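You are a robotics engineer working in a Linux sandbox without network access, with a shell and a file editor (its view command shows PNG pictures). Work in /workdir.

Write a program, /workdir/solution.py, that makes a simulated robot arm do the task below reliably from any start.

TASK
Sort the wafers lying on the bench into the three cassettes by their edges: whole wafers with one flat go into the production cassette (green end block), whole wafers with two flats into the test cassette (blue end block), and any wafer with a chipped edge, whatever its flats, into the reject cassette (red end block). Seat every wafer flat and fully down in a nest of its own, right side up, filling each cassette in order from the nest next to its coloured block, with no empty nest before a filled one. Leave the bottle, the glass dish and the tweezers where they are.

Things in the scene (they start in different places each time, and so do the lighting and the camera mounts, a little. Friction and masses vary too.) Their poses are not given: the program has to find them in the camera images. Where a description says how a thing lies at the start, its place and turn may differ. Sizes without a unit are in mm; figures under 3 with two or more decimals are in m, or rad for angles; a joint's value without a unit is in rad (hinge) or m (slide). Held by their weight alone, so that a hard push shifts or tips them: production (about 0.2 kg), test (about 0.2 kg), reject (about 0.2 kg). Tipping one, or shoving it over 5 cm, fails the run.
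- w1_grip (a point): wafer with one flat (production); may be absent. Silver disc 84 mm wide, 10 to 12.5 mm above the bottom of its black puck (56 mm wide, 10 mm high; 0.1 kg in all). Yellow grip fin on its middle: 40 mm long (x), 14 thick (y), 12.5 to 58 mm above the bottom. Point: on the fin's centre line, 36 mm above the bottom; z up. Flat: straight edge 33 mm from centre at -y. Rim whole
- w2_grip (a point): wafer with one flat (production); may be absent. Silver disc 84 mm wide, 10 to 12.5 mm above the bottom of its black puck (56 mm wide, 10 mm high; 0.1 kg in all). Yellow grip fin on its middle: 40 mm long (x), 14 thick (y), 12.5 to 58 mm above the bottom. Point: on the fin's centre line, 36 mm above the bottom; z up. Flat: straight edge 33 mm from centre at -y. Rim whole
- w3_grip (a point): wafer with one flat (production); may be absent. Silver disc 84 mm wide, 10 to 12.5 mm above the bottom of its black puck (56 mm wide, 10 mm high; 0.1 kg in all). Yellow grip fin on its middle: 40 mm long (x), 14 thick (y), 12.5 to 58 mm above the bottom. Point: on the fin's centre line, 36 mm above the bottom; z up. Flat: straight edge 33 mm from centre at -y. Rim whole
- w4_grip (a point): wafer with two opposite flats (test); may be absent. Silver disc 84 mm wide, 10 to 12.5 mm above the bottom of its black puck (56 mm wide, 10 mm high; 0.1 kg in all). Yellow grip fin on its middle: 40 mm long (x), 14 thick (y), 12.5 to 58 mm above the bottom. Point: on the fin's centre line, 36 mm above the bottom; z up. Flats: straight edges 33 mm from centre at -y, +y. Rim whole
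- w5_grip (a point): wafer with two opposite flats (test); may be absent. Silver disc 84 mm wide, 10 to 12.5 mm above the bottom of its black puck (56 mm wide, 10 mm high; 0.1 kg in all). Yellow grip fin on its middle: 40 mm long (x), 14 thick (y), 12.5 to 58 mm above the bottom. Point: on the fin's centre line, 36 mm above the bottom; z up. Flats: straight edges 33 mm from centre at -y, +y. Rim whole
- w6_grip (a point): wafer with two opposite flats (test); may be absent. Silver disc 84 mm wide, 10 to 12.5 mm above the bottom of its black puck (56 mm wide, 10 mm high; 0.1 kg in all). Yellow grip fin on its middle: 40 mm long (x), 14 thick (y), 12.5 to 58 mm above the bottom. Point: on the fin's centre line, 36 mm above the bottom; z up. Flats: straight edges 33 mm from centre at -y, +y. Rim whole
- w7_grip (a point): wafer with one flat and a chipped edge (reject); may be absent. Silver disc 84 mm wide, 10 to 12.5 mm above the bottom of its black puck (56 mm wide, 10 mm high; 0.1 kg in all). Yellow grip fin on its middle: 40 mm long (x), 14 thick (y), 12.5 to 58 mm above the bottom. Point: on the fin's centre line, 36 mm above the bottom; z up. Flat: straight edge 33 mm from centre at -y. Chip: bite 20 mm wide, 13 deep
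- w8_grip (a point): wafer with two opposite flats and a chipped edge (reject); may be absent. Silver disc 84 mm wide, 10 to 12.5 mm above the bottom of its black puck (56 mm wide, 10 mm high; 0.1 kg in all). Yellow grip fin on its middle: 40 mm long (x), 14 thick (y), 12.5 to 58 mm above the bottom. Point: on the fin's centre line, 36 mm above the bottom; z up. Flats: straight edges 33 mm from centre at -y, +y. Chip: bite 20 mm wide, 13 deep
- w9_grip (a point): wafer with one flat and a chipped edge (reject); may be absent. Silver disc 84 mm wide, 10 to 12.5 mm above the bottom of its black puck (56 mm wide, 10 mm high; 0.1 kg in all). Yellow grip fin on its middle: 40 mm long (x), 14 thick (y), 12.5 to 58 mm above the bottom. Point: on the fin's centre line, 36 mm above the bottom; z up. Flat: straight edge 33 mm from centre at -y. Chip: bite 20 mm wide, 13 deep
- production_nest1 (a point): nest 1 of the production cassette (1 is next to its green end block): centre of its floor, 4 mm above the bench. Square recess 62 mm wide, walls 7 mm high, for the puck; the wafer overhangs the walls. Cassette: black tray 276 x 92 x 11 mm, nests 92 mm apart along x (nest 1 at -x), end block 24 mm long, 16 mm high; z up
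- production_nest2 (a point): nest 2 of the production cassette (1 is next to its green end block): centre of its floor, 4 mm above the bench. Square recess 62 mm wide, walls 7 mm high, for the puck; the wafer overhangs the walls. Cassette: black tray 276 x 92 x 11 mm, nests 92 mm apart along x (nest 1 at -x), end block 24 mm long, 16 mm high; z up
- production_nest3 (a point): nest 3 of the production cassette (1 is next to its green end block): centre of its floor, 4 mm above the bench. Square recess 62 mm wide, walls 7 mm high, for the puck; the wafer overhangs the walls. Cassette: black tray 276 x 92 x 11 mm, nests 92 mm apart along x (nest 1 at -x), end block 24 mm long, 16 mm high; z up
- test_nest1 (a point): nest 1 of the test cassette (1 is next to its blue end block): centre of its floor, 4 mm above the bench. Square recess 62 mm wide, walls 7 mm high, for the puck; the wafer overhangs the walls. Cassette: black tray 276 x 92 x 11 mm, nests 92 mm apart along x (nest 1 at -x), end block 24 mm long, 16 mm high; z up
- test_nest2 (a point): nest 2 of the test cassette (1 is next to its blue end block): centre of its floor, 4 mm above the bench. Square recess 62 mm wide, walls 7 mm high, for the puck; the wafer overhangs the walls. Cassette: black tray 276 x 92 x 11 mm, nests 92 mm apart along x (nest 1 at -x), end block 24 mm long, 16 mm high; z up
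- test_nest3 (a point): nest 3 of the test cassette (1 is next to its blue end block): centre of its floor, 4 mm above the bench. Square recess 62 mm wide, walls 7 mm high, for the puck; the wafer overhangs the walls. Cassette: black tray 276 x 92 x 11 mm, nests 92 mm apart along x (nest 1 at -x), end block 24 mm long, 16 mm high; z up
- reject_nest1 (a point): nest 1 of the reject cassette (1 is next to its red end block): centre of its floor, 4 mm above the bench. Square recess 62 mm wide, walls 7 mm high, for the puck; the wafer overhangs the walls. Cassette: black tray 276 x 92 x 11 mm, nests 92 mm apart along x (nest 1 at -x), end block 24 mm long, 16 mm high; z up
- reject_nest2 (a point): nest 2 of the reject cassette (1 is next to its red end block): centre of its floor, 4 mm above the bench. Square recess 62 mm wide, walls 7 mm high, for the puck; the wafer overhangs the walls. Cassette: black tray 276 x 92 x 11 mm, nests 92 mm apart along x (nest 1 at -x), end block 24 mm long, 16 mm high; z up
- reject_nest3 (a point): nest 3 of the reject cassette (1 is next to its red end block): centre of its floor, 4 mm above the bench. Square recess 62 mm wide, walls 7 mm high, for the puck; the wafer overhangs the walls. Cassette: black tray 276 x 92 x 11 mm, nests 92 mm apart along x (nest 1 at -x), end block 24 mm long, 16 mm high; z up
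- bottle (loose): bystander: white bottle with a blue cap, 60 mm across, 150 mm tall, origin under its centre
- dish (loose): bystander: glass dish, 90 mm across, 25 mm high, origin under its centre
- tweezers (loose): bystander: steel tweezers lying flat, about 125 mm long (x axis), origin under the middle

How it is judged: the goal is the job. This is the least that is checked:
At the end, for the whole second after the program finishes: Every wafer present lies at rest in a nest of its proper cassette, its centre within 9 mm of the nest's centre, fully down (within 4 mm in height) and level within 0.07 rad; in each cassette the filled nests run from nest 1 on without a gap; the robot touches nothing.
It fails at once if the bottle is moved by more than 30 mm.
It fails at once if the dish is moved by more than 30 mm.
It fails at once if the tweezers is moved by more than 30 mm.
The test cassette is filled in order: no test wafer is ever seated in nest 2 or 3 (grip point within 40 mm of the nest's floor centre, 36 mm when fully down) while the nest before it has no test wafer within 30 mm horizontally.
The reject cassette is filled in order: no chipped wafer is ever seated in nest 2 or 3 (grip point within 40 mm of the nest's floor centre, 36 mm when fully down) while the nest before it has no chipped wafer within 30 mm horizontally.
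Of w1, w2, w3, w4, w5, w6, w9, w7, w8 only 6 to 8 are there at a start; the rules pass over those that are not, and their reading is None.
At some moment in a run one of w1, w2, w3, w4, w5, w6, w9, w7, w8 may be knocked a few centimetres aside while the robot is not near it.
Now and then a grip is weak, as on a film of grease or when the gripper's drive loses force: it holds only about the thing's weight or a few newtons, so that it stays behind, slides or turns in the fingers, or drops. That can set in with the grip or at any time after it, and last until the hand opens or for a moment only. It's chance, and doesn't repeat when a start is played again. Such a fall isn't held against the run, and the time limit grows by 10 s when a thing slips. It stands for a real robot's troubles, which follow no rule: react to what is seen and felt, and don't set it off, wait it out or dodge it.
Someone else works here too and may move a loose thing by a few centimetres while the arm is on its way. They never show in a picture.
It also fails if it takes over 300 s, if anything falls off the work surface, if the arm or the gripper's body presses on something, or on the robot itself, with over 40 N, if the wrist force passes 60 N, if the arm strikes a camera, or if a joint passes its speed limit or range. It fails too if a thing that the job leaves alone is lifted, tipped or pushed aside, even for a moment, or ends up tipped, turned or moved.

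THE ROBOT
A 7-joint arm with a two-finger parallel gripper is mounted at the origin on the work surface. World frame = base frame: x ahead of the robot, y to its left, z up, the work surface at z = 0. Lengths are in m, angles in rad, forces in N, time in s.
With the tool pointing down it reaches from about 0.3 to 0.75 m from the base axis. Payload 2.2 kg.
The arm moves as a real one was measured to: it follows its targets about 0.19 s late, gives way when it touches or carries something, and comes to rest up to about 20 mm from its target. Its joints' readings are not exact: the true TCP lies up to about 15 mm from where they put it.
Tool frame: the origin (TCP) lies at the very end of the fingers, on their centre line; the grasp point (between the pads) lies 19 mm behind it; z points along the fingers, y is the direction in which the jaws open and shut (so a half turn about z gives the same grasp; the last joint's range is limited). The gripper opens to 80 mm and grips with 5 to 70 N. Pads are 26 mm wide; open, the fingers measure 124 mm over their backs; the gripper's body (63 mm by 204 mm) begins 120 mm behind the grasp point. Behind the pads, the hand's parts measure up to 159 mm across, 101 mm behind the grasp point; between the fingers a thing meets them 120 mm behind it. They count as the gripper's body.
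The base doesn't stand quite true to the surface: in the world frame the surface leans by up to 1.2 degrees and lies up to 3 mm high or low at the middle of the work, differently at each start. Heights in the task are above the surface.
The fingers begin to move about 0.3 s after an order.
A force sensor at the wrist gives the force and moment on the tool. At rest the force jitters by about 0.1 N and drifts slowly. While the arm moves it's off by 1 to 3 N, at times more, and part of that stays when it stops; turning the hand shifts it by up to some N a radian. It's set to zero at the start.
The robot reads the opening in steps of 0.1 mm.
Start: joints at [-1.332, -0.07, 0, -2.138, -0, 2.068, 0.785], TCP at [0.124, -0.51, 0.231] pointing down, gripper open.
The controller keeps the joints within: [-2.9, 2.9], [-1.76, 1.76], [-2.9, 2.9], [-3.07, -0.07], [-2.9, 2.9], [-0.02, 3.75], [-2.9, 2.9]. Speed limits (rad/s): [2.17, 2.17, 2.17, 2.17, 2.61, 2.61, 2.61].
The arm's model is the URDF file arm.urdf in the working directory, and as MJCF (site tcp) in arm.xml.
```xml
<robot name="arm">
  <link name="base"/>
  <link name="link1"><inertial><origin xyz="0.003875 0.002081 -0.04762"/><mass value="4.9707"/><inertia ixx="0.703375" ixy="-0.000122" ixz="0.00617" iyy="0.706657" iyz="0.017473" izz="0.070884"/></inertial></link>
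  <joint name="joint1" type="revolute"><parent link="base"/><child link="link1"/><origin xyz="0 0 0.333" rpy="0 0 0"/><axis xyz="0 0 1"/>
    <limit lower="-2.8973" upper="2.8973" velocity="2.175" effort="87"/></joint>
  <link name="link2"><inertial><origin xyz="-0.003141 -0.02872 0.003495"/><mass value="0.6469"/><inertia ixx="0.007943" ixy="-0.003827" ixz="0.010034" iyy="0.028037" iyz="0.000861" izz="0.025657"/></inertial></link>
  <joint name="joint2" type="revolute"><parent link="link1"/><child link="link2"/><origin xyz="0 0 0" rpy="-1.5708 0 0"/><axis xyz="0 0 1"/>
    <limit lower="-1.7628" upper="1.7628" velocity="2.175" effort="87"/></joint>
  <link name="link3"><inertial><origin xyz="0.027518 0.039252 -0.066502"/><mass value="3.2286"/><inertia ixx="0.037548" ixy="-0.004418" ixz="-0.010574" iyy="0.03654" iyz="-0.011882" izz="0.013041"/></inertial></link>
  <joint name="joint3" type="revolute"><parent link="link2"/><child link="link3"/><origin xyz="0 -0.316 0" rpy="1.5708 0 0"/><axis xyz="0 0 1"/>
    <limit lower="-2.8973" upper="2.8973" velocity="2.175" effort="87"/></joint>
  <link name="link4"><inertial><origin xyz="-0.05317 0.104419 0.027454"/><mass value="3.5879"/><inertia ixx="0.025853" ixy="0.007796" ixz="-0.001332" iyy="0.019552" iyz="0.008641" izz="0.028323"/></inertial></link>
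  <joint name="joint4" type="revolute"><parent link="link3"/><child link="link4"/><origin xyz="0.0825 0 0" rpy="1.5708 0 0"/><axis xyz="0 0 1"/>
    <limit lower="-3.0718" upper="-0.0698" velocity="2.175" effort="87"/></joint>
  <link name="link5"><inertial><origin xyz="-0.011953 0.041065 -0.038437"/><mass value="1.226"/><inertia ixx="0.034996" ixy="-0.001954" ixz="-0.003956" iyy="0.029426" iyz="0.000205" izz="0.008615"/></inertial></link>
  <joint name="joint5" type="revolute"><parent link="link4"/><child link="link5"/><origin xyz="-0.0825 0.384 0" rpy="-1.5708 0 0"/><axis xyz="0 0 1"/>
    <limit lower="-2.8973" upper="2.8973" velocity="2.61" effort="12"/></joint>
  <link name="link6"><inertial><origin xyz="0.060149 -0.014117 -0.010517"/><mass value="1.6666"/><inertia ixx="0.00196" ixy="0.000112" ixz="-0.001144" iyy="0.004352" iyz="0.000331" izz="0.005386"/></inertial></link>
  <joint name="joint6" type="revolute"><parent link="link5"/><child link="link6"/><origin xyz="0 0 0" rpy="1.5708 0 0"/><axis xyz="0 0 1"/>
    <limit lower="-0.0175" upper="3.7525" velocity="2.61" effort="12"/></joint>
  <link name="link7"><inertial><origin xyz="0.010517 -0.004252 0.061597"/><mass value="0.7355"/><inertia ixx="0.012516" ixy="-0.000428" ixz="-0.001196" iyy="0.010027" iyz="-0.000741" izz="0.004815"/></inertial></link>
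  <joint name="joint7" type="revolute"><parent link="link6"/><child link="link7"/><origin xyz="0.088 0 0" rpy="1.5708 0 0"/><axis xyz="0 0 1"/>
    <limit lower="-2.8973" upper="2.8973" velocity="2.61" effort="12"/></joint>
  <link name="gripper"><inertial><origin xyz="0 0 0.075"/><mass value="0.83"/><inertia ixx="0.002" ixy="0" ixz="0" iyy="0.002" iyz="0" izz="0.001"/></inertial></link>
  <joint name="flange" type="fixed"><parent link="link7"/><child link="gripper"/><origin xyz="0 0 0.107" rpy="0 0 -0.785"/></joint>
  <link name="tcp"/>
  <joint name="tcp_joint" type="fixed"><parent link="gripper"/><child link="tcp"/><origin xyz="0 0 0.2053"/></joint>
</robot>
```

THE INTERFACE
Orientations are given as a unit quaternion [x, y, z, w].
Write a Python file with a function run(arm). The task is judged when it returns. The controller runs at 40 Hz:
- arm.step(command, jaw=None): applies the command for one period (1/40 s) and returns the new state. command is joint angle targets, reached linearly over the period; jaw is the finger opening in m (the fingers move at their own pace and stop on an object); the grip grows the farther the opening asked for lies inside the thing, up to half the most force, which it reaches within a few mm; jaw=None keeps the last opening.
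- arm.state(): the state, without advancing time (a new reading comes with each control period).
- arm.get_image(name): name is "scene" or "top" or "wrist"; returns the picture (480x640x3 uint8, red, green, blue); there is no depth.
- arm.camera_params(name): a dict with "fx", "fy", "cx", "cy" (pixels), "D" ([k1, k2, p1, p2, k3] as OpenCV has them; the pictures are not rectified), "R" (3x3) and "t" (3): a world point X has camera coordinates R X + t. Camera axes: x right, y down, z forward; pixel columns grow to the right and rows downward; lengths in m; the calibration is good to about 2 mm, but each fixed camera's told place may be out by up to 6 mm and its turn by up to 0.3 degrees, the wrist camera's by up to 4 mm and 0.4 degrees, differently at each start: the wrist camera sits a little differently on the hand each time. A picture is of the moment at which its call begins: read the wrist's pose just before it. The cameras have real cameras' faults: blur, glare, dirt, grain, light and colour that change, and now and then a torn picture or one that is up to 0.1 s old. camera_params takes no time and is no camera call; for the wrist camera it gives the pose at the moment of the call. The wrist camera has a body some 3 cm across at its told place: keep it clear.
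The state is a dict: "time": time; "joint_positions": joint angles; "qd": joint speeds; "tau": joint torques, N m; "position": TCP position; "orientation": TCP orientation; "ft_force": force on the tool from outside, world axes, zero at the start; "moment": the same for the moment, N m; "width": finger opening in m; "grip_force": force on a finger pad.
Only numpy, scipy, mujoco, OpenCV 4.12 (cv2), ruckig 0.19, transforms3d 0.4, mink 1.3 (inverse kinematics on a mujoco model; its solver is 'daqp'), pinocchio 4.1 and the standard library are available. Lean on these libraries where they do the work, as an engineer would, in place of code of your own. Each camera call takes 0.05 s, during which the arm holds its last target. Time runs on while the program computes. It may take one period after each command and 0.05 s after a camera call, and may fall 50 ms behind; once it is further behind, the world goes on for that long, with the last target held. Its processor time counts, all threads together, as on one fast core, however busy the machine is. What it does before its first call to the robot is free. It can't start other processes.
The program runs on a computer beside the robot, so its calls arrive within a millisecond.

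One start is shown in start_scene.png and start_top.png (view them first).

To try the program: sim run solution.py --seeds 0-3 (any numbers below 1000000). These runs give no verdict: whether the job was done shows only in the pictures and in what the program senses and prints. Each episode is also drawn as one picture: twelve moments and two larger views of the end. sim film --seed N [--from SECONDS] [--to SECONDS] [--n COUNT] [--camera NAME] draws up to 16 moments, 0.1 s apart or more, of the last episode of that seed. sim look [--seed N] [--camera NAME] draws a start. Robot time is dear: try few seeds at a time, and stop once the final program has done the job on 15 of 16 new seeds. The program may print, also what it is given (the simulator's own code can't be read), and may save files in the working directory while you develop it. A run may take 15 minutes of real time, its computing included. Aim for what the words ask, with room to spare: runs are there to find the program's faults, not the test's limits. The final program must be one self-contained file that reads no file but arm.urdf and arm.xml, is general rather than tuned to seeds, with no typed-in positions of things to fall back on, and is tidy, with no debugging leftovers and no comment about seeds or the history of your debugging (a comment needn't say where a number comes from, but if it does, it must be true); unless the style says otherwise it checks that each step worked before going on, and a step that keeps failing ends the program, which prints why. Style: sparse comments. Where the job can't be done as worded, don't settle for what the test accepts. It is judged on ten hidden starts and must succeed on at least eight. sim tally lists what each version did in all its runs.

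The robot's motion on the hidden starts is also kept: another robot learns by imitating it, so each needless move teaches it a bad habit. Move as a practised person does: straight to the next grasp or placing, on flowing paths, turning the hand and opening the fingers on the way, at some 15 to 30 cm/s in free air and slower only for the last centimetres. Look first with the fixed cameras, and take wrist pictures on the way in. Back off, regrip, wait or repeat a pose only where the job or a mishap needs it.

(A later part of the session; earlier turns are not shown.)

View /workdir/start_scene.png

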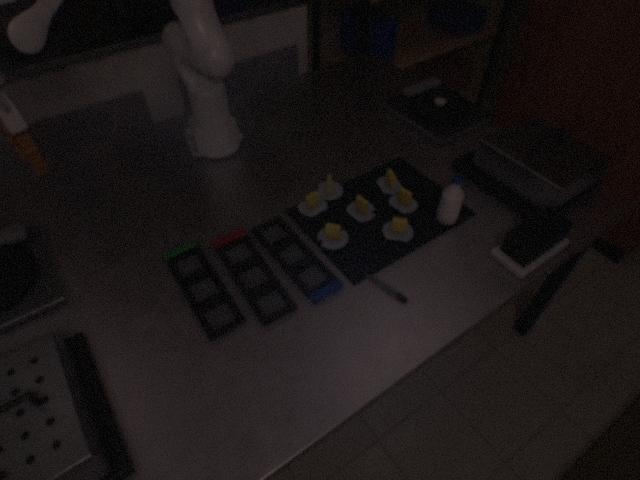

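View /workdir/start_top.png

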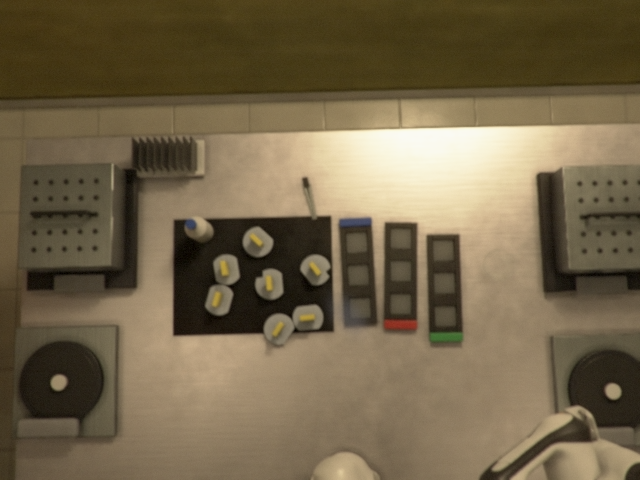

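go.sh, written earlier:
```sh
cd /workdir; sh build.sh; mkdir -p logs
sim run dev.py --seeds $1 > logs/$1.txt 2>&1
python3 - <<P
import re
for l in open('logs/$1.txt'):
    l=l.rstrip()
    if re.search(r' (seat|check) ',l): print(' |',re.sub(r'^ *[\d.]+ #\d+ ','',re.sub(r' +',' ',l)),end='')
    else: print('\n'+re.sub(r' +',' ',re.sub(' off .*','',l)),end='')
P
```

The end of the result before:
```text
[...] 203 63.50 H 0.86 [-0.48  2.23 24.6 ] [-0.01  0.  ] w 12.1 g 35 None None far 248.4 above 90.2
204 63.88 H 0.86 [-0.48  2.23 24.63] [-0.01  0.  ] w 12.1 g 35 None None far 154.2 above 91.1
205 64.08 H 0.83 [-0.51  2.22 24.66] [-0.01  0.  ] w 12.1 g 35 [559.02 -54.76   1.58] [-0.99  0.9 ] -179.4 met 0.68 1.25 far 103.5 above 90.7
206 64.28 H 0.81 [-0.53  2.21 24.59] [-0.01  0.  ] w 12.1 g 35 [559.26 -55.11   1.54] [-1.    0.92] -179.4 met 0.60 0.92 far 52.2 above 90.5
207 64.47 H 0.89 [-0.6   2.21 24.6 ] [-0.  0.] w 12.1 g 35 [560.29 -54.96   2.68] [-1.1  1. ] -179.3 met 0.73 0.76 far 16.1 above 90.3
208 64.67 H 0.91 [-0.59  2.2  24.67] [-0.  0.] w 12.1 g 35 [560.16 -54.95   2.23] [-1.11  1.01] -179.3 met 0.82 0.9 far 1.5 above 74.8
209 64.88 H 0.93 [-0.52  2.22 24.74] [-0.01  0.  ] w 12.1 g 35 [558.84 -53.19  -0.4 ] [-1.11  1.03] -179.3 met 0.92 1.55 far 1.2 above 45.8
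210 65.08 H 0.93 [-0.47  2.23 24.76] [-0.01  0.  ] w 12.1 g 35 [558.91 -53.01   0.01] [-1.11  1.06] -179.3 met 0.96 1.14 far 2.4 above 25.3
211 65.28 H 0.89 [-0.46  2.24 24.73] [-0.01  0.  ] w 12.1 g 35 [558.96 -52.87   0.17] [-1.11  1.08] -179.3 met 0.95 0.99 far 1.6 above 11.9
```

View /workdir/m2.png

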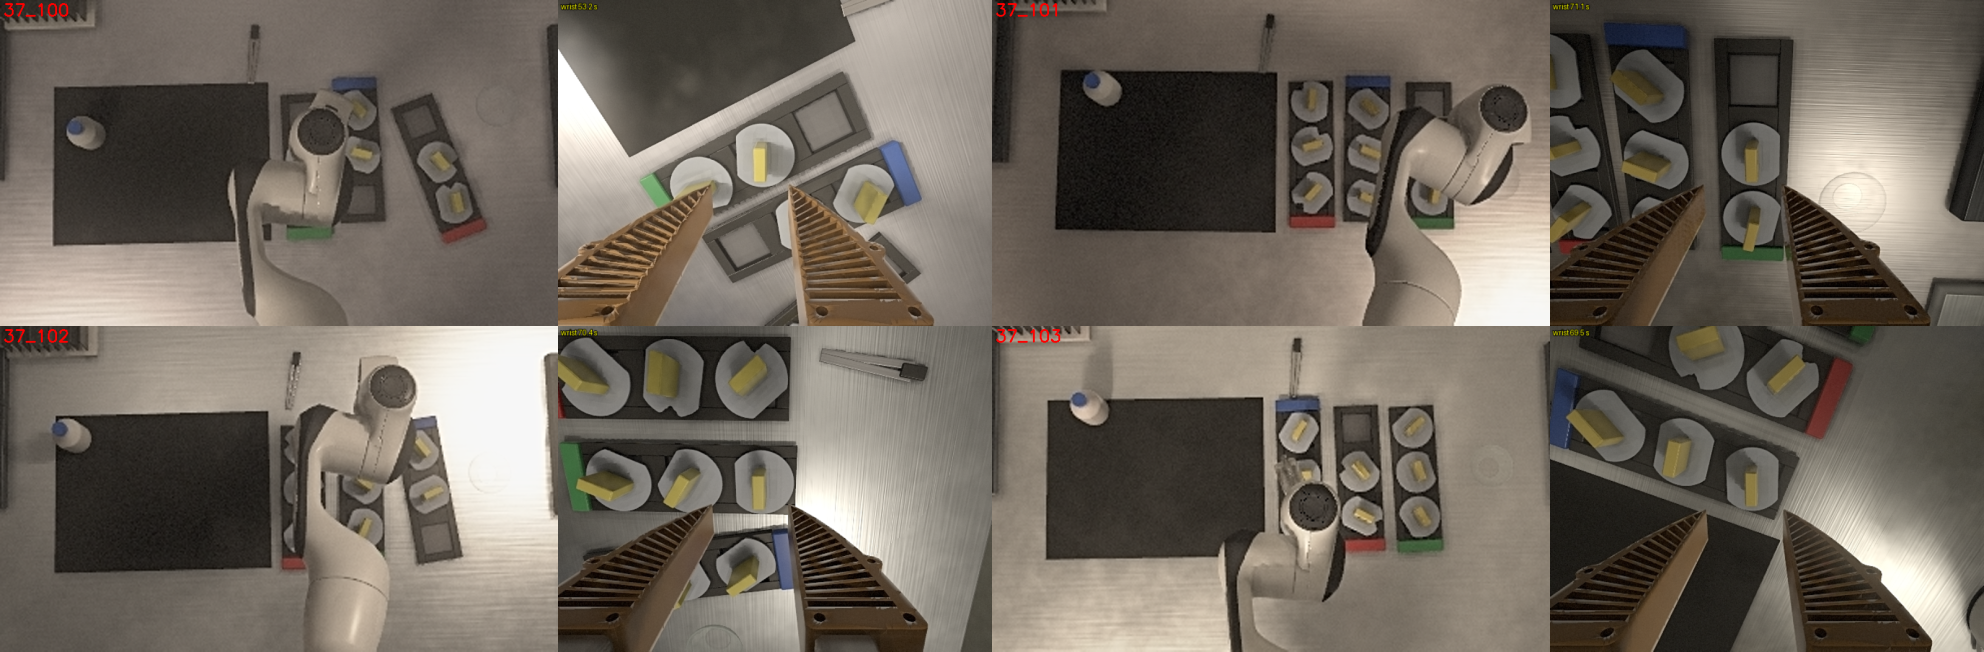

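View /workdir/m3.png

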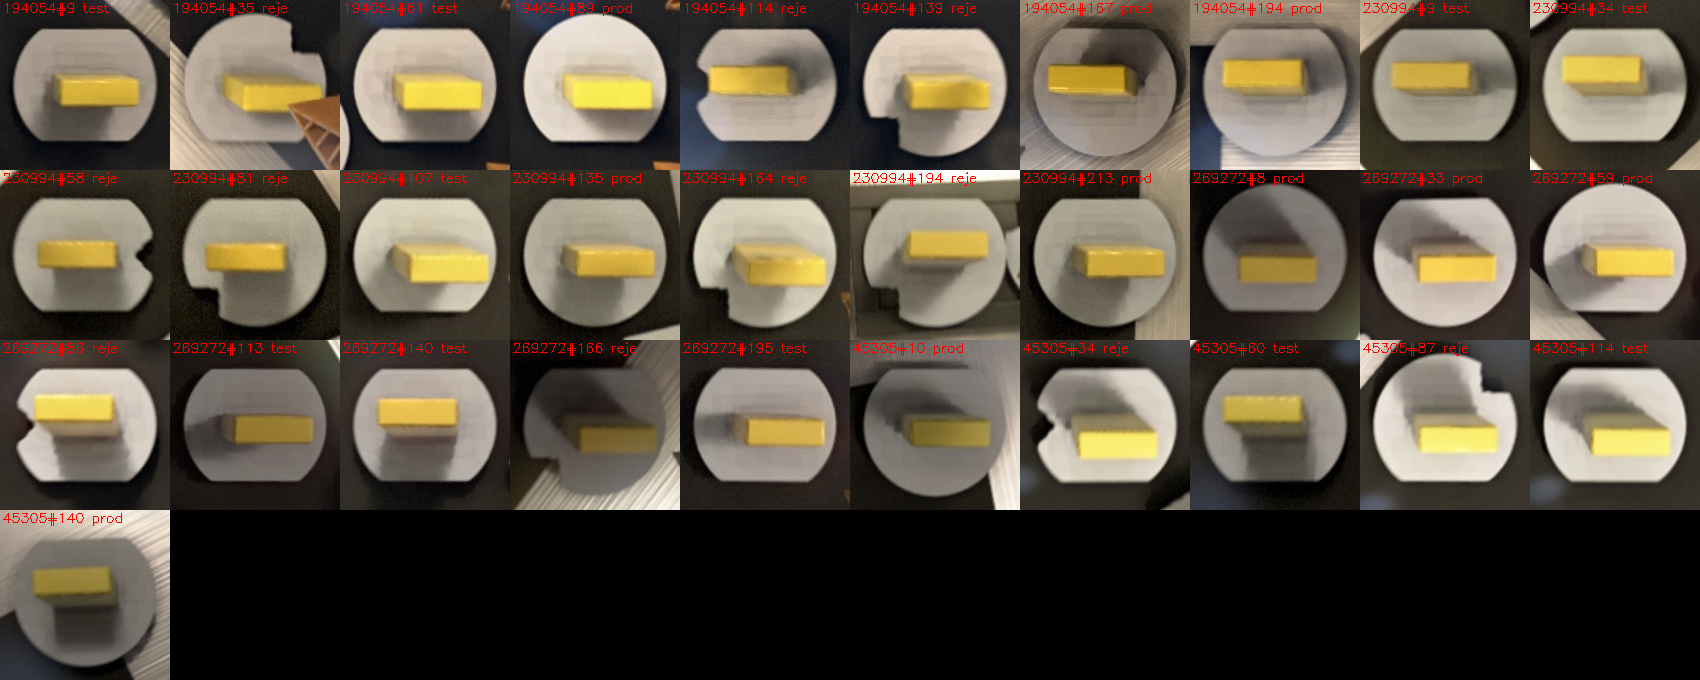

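```bash
cd /workdir && cat lib.py | sed -n 6,30p; cat > t8.py <<'E'
from lib import *
def episodes(fn):
    d=pickle.load(open(fn,'rb'));cur=None;fl=None
    for t,n,a in d['extra'] or []:
        if a[0]=='W': fl=a[3]
        if a[0]=='close':
            if cur and cur[1]: yield cur
            cur=(fl,[])
        if a[0]=='C' and cur and n<len(d['pics']): cur[1].append((n,d['pics'][n],a))
    if cur and cur[1]: yield cur
tt=[];N=0
for fn in sorted(glob.glob('data/r_*.pkl'))+['data/old/r_%s.pkl'%k for k in (100403,116192,153982,302361,315539,86668)]:
    for fl,fr in episodes(fn):
        w=Wafer(Pose([0,0,0],np.eye(3)).doubted(1,1,1,1));w.flat=fl
        h=Hold(w,np.zeros(3),DOWN);h.pose=Pose(fr[0][2][2],fr[0][2][3],h.pose.cov)
        rows=[]
        for n,p,a in fr:
            v=mkview(p);t0=time.process_time();h.observe(v);tt.append(time.process_time()-t0)
            rows.append((n,h.dbg[1],h.pose.p[0]*1e3,h.pose.p[2]*1e3,h.pose.R[0,2],a[1][2],a[2][0]*1e3,a[2][2]*1e3,a[3][0,2],p[1]['width']*1e3,p[1]['grip_force']))
        r=np.array(rows);N+=1
        if np.ptp(r[:,[3,7]],axis=0).max()>3 or np.ptp(r[:,[4,8]],axis=0).max()>.07: print(fn);print(r)
print(N,np.mean(tt),np.max(tt))
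E
python3 t8.py
```

```text
def mkview(p):
    n,st,par,im=p;im=im if im.ndim==3 else cv2.imdecode(im,1)[...,::-1].copy();v=View(im,par);v.image=im
    if n=='wrist':
        MD.qpos[:]=st['joint_positions'];mujoco.mj_forward(M,MD);J=np.zeros((6,7));mujoco.mj_jacSite(M,MD,J[:3],J[3:],0);tw=J@st['qd']
        v.attach(st['position'],Rotation.from_quat(st['orientation']).as_matrix()@rot_z(TWIST),tw[:3],tw[5],st['width'])
    return v
def draw(v,items,txt='',k=1):
    im=(255*(v.image[...,::-1]/255)**.7).astype(np.uint8);im[cv2.morphologyEx(v.hidden,cv2.MORPH_GRADIENT,np.ones((2,2)))>0]=(255,0,255)
    im=cv2.resize(im,None,fx=k,fy=k,interpolation=cv2.INTER_CUBIC)
    for pts,c in items:
        for u in v.project(pts): cv2.circle(im,tuple((((u+.5)*k-.5)*8).astype(int)),8,c,-1,cv2.LINE_AA,3)
    cv2.putText(im,txt,(8,22),0,.6,(0,0,255),2);return im
def tile(t,n,fn='m.png'):
    t=t+[0*t[0]]*(-len(t)%n);cv2.imwrite(fn,np.vstack([np.hstack(t[i:i+n]) for i in range(0,len(t),n)]))
def ps(p): return f"{p.p*1e3} {np.degrees(p.R[:2,2])} {np.degrees(yaw_of(p.R)):.1f}"
data/r_230994.pkl
[[168.     0.86  -0.18  25.7   -0.02   0.86  -0.15  25.63  -0.02  11.99  35.  ]
 [169.     0.88  -0.16  25.72  -0.02   0.88  -0.14  25.66  -0.02  11.99  35.  ]
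 [170.     0.82  -0.16  25.76  -0.02   0.84  -0.15  25.71  -0.02  11.99  35.  ]
 [171.     0.8   -0.19  25.82  -0.02   0.77  -0.19  25.78  -0.02  11.99  35.  ]
 [172.     0.77  -0.2   25.87  -0.02   0.75  -0.2   25.83  -0.02  11.99  35.  ]
 [173.     0.68  -0.23  25.89  -0.02   0.66  -0.24  25.85  -0.02  11.99  35.  ]
 [174.     0.73  -0.27  25.94  -0.02   0.75  -0.27  25.9   -0.02  11.99  35.  ]
 [175.     0.76  -0.3   25.94  -0.02   0.72  -0.31  25.91  -0.02  11.99  35.  ]
 [176.     0.64   6.4   26.79  -0.26   0.65   6.38  26.69  -0.26  11.77  35.  ]
 [177.     0.64   6.4   26.89  -0.26   0.64   6.41  26.86  -0.26  11.77  35.  ]
 [178.     0.84   0.08  31.77  -0.04   0.84   0.08  31.75  -0.04  11.77  35.  ]]
data/old/r_100403.pkl
[[86.    0.89  0.47 25.68 -0.01  0.89  0.38 25.49 -0.01 12.21 34.99]
 [87.    0.89  0.51 25.86 -0.02  0.89  0.44 25.7  -0.01 12.1  34.99]
 [88.    0.95  0.5  26.   -0.02  0.95  0.44 25.87 -0.01 12.1  34.99]
 [89.    0.89  0.53 26.06 -0.02  0.89  0.49 25.93 -0.01 12.1  34.99]
 [90.    0.79  0.58 26.12 -0.02  0.79  0.55 25.99 -0.02 12.1  34.99]
 [91.    0.73  0.32 29.26 -0.01  0.73  0.32 29.1  -0.01 11.99 35.  ]
 [92.    0.73  0.15 30.02 -0.02  0.72  0.15 29.82 -0.01 11.99 35.  ]
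 [93.    0.81  0.08 30.07 -0.01  0.81  0.07 29.91 -0.01 11.99 35.  ]
 [94.    0.72 -0.05 29.93 -0.01  0.73 -0.05 29.79 -0.01 11.99 35.  ]
 [95.    0.72 -0.15 29.81 -0.01  0.71 -0.16 29.7  -0.01 11.99 35.  ]
 [96.    0.85 -0.18 29.82 -0.01  0.85 -0.18 29.72 -0.01 11.99 35.  ]
 [97.    0.84 -0.15 29.91 -0.01  0.84 -0.15 29.83 -0.01 11.99 35.  ]
 [98.    0.89 -0.15 29.91 -0.01  0.89 -0.15 29.83 -0.01 11.99 35.  ]
 [99.    0.9  -0.15 29.91 -0.01  0.89 -0.15 29.84 -0.01 11.99 35.  ]]
data/old/r_116192.pkl
[[61.    0.85 -0.36 24.94  0.02  0.81 -0.28 24.93  0.01 12.32 35.42]
 [62.    0.84 -2.94 37.79  0.24  0.84 -2.94 37.78  0.24 13.31  6.81]]
73 0.00914058753990608 0.028565431999999724
```

```bash
cd /workdir && cp -r src src_v37 && cat > e9.py <<'E'
from ed import *
between('e_vision.py','''            starts = []
            for slide''','        self.dbg = (pose, met)\n        if met > 0.5:','''            starts = []
            for pitch, slide in product((0, -0.2, 0.2), (0.004, 0.02)):
                turn = Rotation.from_rotvec([0, pitch, 0]).as_matrix()
                guess = Pose(pivot + turn @ (self.pose.p + slide * UP - pivot), turn @ self.pose.R, free)
                starts.append(search(view, hidden, guess.carried(view.tcp, view.hand), self.edges, 0.005,
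                                     heights=np.linspace(-0.008, 0.008, 5)))
            starts[1:] = [max(starts[1:], key=lambda s: np.nansum(Scan(view, hidden, s, self.edges, 2).support()))]
            other, _, other_met = max((refine(view, hidden, s, s, self.edges, moving=False) for s in starts),
                                      key=lambda fit: fit[2])
            if other_met > met + 0.12:
                pose, met = other, other_met
''')
edit('f_job.py',
('np.abs(gap[:2]).max() < 0.006 and','np.abs(gap[:2]).max() < 0.009 and'),
('''            self.steer(self.grasp_for(self.next_wafer()) if self.loose and wafer.certain else rest, lowest=np.inf)
''','''            onward = self.loose and wafer.certain and False not in verdicts
            self.steer(self.grasp_for(self.next_wafer()) if onward else rest, lowest=np.inf)
'''),
('''            entering = entering or fixed and centred and above < 0.019
''','''            steady = apart(robot.glide.position, seat) < 0.002 and apart(robot.glide.position[3:], lean) < 0.02
            entering = entering or fixed and centred and steady and above < 0.019
'''))
E
python3 e9.py; python3 t8.py; python3 mot.py 230994 49 58
```

View /workdir/m2.png

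```text
data/r_230994.pkl
[[168.     0.86  -0.18  25.7   -0.02   0.86  -0.15  25.63  -0.02  11.99  35.  ]
 [169.     0.88  -0.16  25.72  -0.02   0.88  -0.14  25.66  -0.02  11.99  35.  ]
 [170.     0.82  -0.16  25.76  -0.02   0.84  -0.15  25.71  -0.02  11.99  35.  ]
 [171.     0.8   -0.19  25.82  -0.02   0.77  -0.19  25.78  -0.02  11.99  35.  ]
 [172.     0.77  -0.2   25.87  -0.02   0.75  -0.2   25.83  -0.02  11.99  35.  ]
 [173.     0.68  -0.23  25.89  -0.02   0.66  -0.24  25.85  -0.02  11.99  35.  ]
 [174.     0.73  -0.27  25.94  -0.02   0.75  -0.27  25.9   -0.02  11.99  35.  ]
 [175.     0.76  -0.3   25.94  -0.02   0.72  -0.31  25.91  -0.02  11.99  35.  ]
 [176.     0.76   0.21  30.95  -0.04   0.65   6.38  26.69  -0.26  11.77  35.  ]
 [177.     0.79   0.3   30.78  -0.04   0.64   6.41  26.86  -0.26  11.77  35.  ]
 [178.     0.83   0.23  30.93  -0.04   0.84   0.08  31.75  -0.04  11.77  35.  ]]
data/old/r_100403.pkl
[[86.    0.89  0.47 25.68 -0.01  0.89  0.38 25.49 -0.01 12.21 34.99]
 [87.    0.89  0.51 25.86 -0.02  0.89  0.44 25.7  -0.01 12.1  34.99]
 [88.    0.95  0.5  26.   -0.02  0.95  0.44 25.87 -0.01 12.1  34.99]
 [89.    0.89  0.53 26.06 -0.02  0.89  0.49 25.93 -0.01 12.1  34.99]
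 [90.    0.79  0.58 26.12 -0.02  0.79  0.55 25.99 -0.02 12.1  34.99]
 [91.    0.7   0.17 33.02 -0.03  0.73  0.32 29.1  -0.01 11.99 35.  ]
 [92.    0.73  0.16 32.99 -0.03  0.72  0.15 29.82 -0.01 11.99 35.  ]
 [93.    0.77  0.17 32.92 -0.03  0.81  0.07 29.91 -0.01 11.99 35.  ]
 [94.    0.73 -0.66 29.57 -0.    0.73 -0.05 29.79 -0.01 11.99 35.  ]
 [95.    0.71 -0.66 29.53 -0.    0.71 -0.16 29.7  -0.01 11.99 35.  ]
 [96.    0.82 -0.52 29.53 -0.    0.85 -0.18 29.72 -0.01 11.99 35.  ]
 [97.    0.83 -0.39 29.64 -0.01  0.84 -0.15 29.83 -0.01 11.99 35.  ]
 [98.    0.89 -0.31 29.68 -0.01  0.89 -0.15 29.83 -0.01 11.99 35.  ]
 [99.    0.89 -0.26 29.73 -0.01  0.89 -0.15 29.84 -0.01 11.99 35.  ]]
data/old/r_116192.pkl
[[61.    0.85 -0.36 24.94  0.02  0.81 -0.28 24.93  0.01 12.32 35.42]
 [62.    0.88 -0.49 40.58  0.02  0.84 -2.94 37.78  0.24 13.31  6.81]]
73 0.00875721350117371 0.027878452000000387
```

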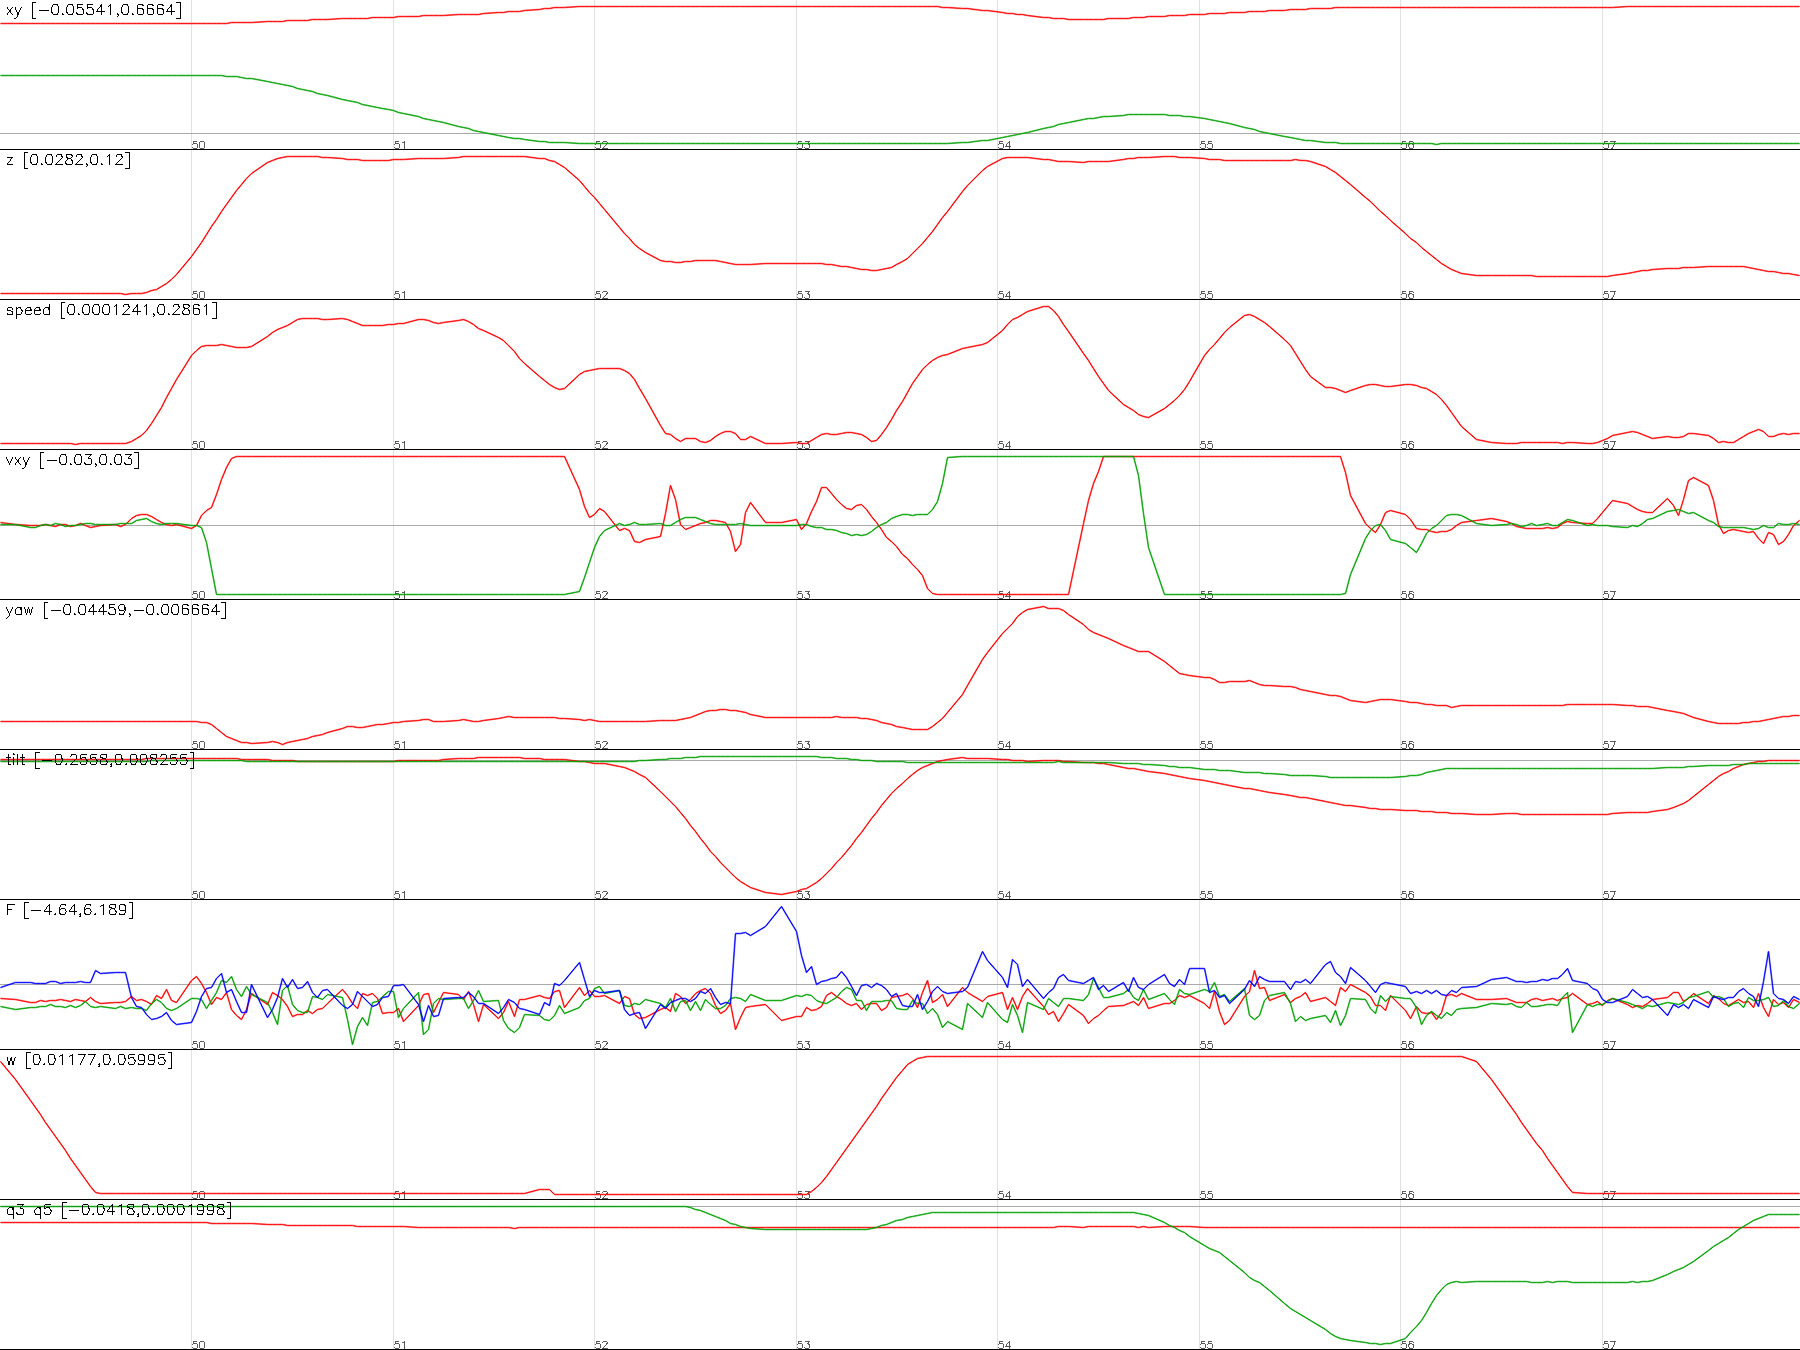

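```bash
cd /workdir && mv data/r_*.pkl data/old/; sh go.sh 104-107; python3 chipset.py && cp m2.png m3.png && python3 ends.py $(ls pics/film_*_10{4,5,6,7}.png)
```

View /workdir/m2.png

View /workdir/m3.png

```text

seed 104: ran (65.47 s, 0.54 s of it while the program computed)
 peaks (forces smoothed over 0.04 s; joint_speed as a share of its limit): {'wrist_N': 9.19, 'joint_speed': 0.67}; upsets: ['w2 knocked at 31.0 s']
 printed:
 0.3 #2 survey 7 new 7 unmatched 0 vacated 0
 4.0 #9 close production True [ 3.2 -4. ] -0.71 [480. 107. 9.] | seat 0 far 0.8 above -1.1 push 4.8 waited 1.50 hold [ 0. -0. 27.] -0.01 | check [ 1.3 -1.3 -0.9] 0.019
 11.0 #36 close production True [-4.7 4.8] -0.84 [564. 80. 6.] | seat 1 far 0.8 above -1.7 push 3.2 waited 1.45 hold [-1. -1. 26.] 0.01 | check [ 0.8 -1.1 -1.4] 0.021
 17.5 #60 close reject True [ 3.6 -4.3] 0.69 [682. 79. 8.] | seat 0 far 1.0 above -1.3 push 5.5 waited 1.35 hold [ 1. -1. 27.] -0.01 | check [ 0.7 -1.8 -0.1] 0.016
 25.4 #85 close test True [3.3 3.7] -0.73 [604. 162. 9.] | seat 0 far 0.4 above -1.9 push -0.4 waited 1.53 hold [ 1. -0. 27.] -0.01 | check [-0.6 1.2 -1.4] 0.002
 36.1 #117 close reject True [5.4 5.4] 0.31 [414. 293. 10.] | seat 1 far 0.7 above -0.5 push 3.4 waited 1.65 hold [-1. -1. 25.] 0.01 | check [ 0.4 -1. -1. ] 0.027
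 45.6 #146 close test True [3.9 4.1] -0.79 [577. 335. 11.] | seat 1 far 0.7 above -0.9 push 5.2 waited 1.62 hold [ 1. -1. 27.] -0.05 | check [-0.9 1.8 0.8] 0.027
 56.5 #176 close reject True [-3.7 1.9] 0.78 [406. 399. 10.] | seat 2 far 0.8 above -3.5 push 0.1 waited 1.42 hold [ 1. -1. 25.] -0.02 | check [ 0.8 -5.3 -6.6] 0.031
 Seated: 3 reject, 2 production, 2 test
 saved data/r_30922.pkl
seed 105: ran (82.67 s, 0.74 s of it while the program computed)
 peaks (forces smoothed over 0.04 s; joint_speed as a share of its limit): {'wrist_N': 8.81, 'joint_speed': 0.5}; upsets: ['w1 was moved 29 mm at 3.2 s', 'w4 knocked at 31.1 s']
 printed:
 0.3 #2 survey 7 new 7 unmatched 0 vacated 0
 4.0 #9 close production True [-3.6 3.5] -0.76 [466. 89. 10.] | seat 0 far 0.7 above 0.0 push 4.5 waited 1.38 hold [-1. 4. 26.] 0.0 | check [ 0.4 -0.8 0.2] 0.015
 11.9 #34 close test True [3.1 3.4] -0.76 [667. 84. 10.] | seat 0 far 0.4 above -2.8 push -0.4 waited 1.40 hold [-1. 4. 26.] -0.0 | check [-0.3 0.5 -1.6] 0.018
 19.0 #57 close reject True [-2.9 3.8] 0.82 [667. 198. 10.] | seat 0 far 0.6 above -1.5 push 6.4 waited 1.38 hold [-0. 4. 26.] 0.01 | check [ 0.8 -0.8 0.9] 0.029
 26.0 #82 close production True [-3.3 3.5] -0.8 [460. 194. 10.] | seat 1 far 0.5 above -0.7 push 5.0 waited 1.38 hold [-1. 4. 26.] -0.01 | check [-0.1 -1.1 -0.1] 0.021
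 34.6 #108 close production True [ 4.1 -3.9] -0.74 [580. 218. 12.] | seat 2 far 0.1 above -2.1 push -0.1 waited 1.65 hold [-0. 4. 28.] -0.0 | check [ 0.3 -1.1 -1.6] 0.032
 44.8 #139 close test True [4.8 2. ] -0.47 [420. 332. 10.] | seat 1 far 0.4 above -0.5 push 4.7 waited 1.43 hold [-1. 4. 26.] 0.01 | check [-0.9 0.6 -0.5] 0.011
 54.0 #166 close test True [3.3 3.1] -0.66 [468. 405. 12.] | seat 2 far 0.3 above 3.3 push 6.4 waited 1.30 hold [-1. 4. 26.] 0.01 | check [-4.5 1.3 -3.2] 0.114 | check [-3.9 1.3 -3.2] 0.116 | check [-3.5 1.3 -4.1] 0.116
 The wafer is not down in its nest.
 62.0 #196 close test True [6.1 5.3] -0.75 [ 473. -192. 19.] | seat 2 far 0.2 above 0.3 push 6.8 waited 1.33 hold [-0. 4. 25.] -0.01 | check [-0.6 1.1 -3. ] 0.112 | check [-0.7 1.1 -3.1] 0.115 | check [-1.6 0.7 -4.7] 0.116
 The wafer is not down in its nest.
 67.0 #217 close test True [6.2 5. ] -0.74 [ 475. -191. 19.] | seat 2 far 0.4 above -0.7 push 3.1 waited 1.25 hold [-0. 4. 25.] -0.01 | check [-0. 0.8 -2.1] 0.111 | check [-1.1 -0. -4.3] 0.114 | check [-5.3 0.2 -4.3] 0.115
 The wafer is not down in its nest.
 72.0 #238 close test True [6.2 5. ] -0.74 [ 475. -191. 19.] | seat 2 far 1.3 above 0.4 push 4.1 waited 1.38 hold [-0. 4. 25.] -0.0 | check [ 0.7 1.6 -2.8] 0.118 | check [ 0.7 1.6 -3. ] 0.118 | check [-3.4 1.3 -4.4] 0.12
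 The wafer is not down in its nest.
 77.0 #260 close test True [6.1 5.3] -0.74 [ 473. -192. 19.] | seat 2 far 0.5 above 0.1 push 5.9 waited 1.80 hold [-0. 4. 25.] -0.0 | check [-0. 1.6 -3.5] 0.119 | check [-0. 1.7 -3.4] 0.121 | check [ 0. 1.7 -3.4] 0.122
 The wafer is not down in its nest.
 Stopped: the wafer at [ 0.473 -0.193] is still not seated after 5 tries.
 saved data/r_322768.pkl
seed 106: ran (63.21 s, 0.61 s of it while the program computed)
 peaks (forces smoothed over 0.04 s; joint_speed as a share of its limit): {'wrist_N': 8.08, 'joint_speed': 0.46}; upsets: ['w2 knocked at 48.2 s']
 printed:
 0.3 #2 survey 7 new 7 unmatched 0 vacated 0
 3.9 #9 close reject True [-3.3 3.2] 0.78 [470. 76. 6.] | seat 0 far 0.6 above -0.8 push 4.9 waited 1.38 hold [-0. 1. 26.] -0.02 | check [ 0.3 -1.2 0.1] 0.011
 12.1 #34 close production True [-3.3 3.2] -0.81 [569. 186. 9.]
 The wafer slipped out of the fingers.
 15.0 #47 close production True [-6. 5.] -0.82 [570. 185. 8.] | seat 0 far 0.8 above -2.7 push 3.0 waited 1.43 hold [-0. 1. 26.] -0.02 | check [ 0.6 -0.3 -1. ] 0.009
 21.6 #70 close reject True [3.3 3.5] 0.6 [466. 202. 8.] | seat 1 far 0.6 above -0.2 push 4.2 waited 1.40 hold [ 0. 1. 26.] -0.02 | check [ 0. -1.4 -0.5] 0.02
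 30.2 #96 close production True [-3.9 3. ] -0.79 [659. 199. 12.] | seat 1 far 0.7 above -0.9 push 5.1 waited 1.40 hold [ 0. 1. 26.] -0.02 | check [ 0.6 -0.7 -0.2] 0.019
 37.3 #120 close production True [-3.3 3.3] -0.81 [581. 303. 11.] | seat 2 far 0.9 above -1.5 push 3.7 waited 1.45 hold [-0. 0. 26.] -0.02 | check [ 0.5 -0.9 -1.9] 0.012
 45.2 #146 close test True [4.6 3.8] -0.74 [459. 305. 9.] | seat 0 far 0.8 above -3.4 push 2.0 waited 1.48 hold [-1. 0. 26.] -0.01 | check [-0. 1. -0.9] 0.018
 54.0 #172 close reject True [-3.4 3.4] 0.81 [475. 401. 10.] | seat 2 far 0.4 above -3.2 push 0.3 waited 1.43 hold [-0. 0. 26.] -0.03 | check [-0.2 -1.2 -1.7] 0.015
 Seated: 3 reject, 3 production, 1 test
 saved data/r_369128.pkl
seed 107: ran (64.06 s, 0.56 s of it while the program computed)
 peaks (forces smoothed over 0.04 s; joint_speed as a share of its limit): {'wrist_N': 9.02, 'joint_speed': 0.73}; upsets: ['w4 knocked at 54.8 s']
 printed:
 0.3 #2 survey 7 new 7 unmatched 0 vacated 0
 4.3 #11 close test True [4.1 5. ] -0.85 [453. 93. 4.] | seat 0 far 0.5 above -3.6 push -0.3 waited 1.37 hold [-1. 1. 26.] -0.0 | check [-0.4 0.7 -1.5] 0.018
 11.4 #36 close reject True [-5.1 4.6] 0.73 [628. 71. 4.] | seat 0 far 0.6 above -0.4 push 5.6 waited 1.40 hold [ 0. 1. 26.] 0.01 | check [ 1. -0.9 -1.3] 0.021
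 17.9 #60 close production True [ 4.2 -3.5] -0.59 [433. 204. 3.]
 The wafer slipped out of the fingers.
 20.9 #73 close production True [ 5.4 -5. ] -0.66 [435. 204. 2.] | seat 0 far 0.8 above -1.3 push 5.8 waited 1.62 hold [ 1. 1. 27.] 0.0 | check [ 0.1 -1.8 -1.4] 0.015
 30.2 #101 close reject True [3.3 3.9] 0.65 [635. 232. 6.] | seat 1 far 0.7 above 0.6 push 4.1 waited 1.48 hold [ 0. 1. 27.] 0.01 | check [ 1.1 -0.9 -0. ] 0.014
 37.7 #127 close reject True [ 4.3 -5.2] 0.77 [526. 301. 4.] | seat 2 far 0.5 above -0.3 push 2.9 waited 1.50 hold [-1. 1. 26.] -0.0 | check [ 0.6 -0.6 0. ] 0.017
 45.6 #154 close test True [2.9 4.4] -0.64 [418. 307. 3.] | seat 1 far 0.8 above 0.5 push 5.4 waited 1.38 hold [-1. 1. 26.] -0.0 | check [-0.7 1.1 0.2] 0.017
 55.0 #182 close production True [ 4.1 -4.5] -0.67 [433. 415. 4.] | seat 1 far 0.5 above 0.1 push 5.8 waited 1.35 hold [-1. 1. 26.] 0.0 | check [ 0.4 -1.4 0. ] 0.016
 Seated: 3 reject, 2 production, 2 test
 saved data/r_46659.pkl
seed 104 drawn, picture: /workdir/pics/film_41_104.png
seed 105 drawn, picture: /workdir/pics/film_41_105.png
seed 106 drawn, picture: /workdir/pics/film_41_106.png
seed 107 drawn, picture: /workdir/pics/film_41_107.png
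4 run
```

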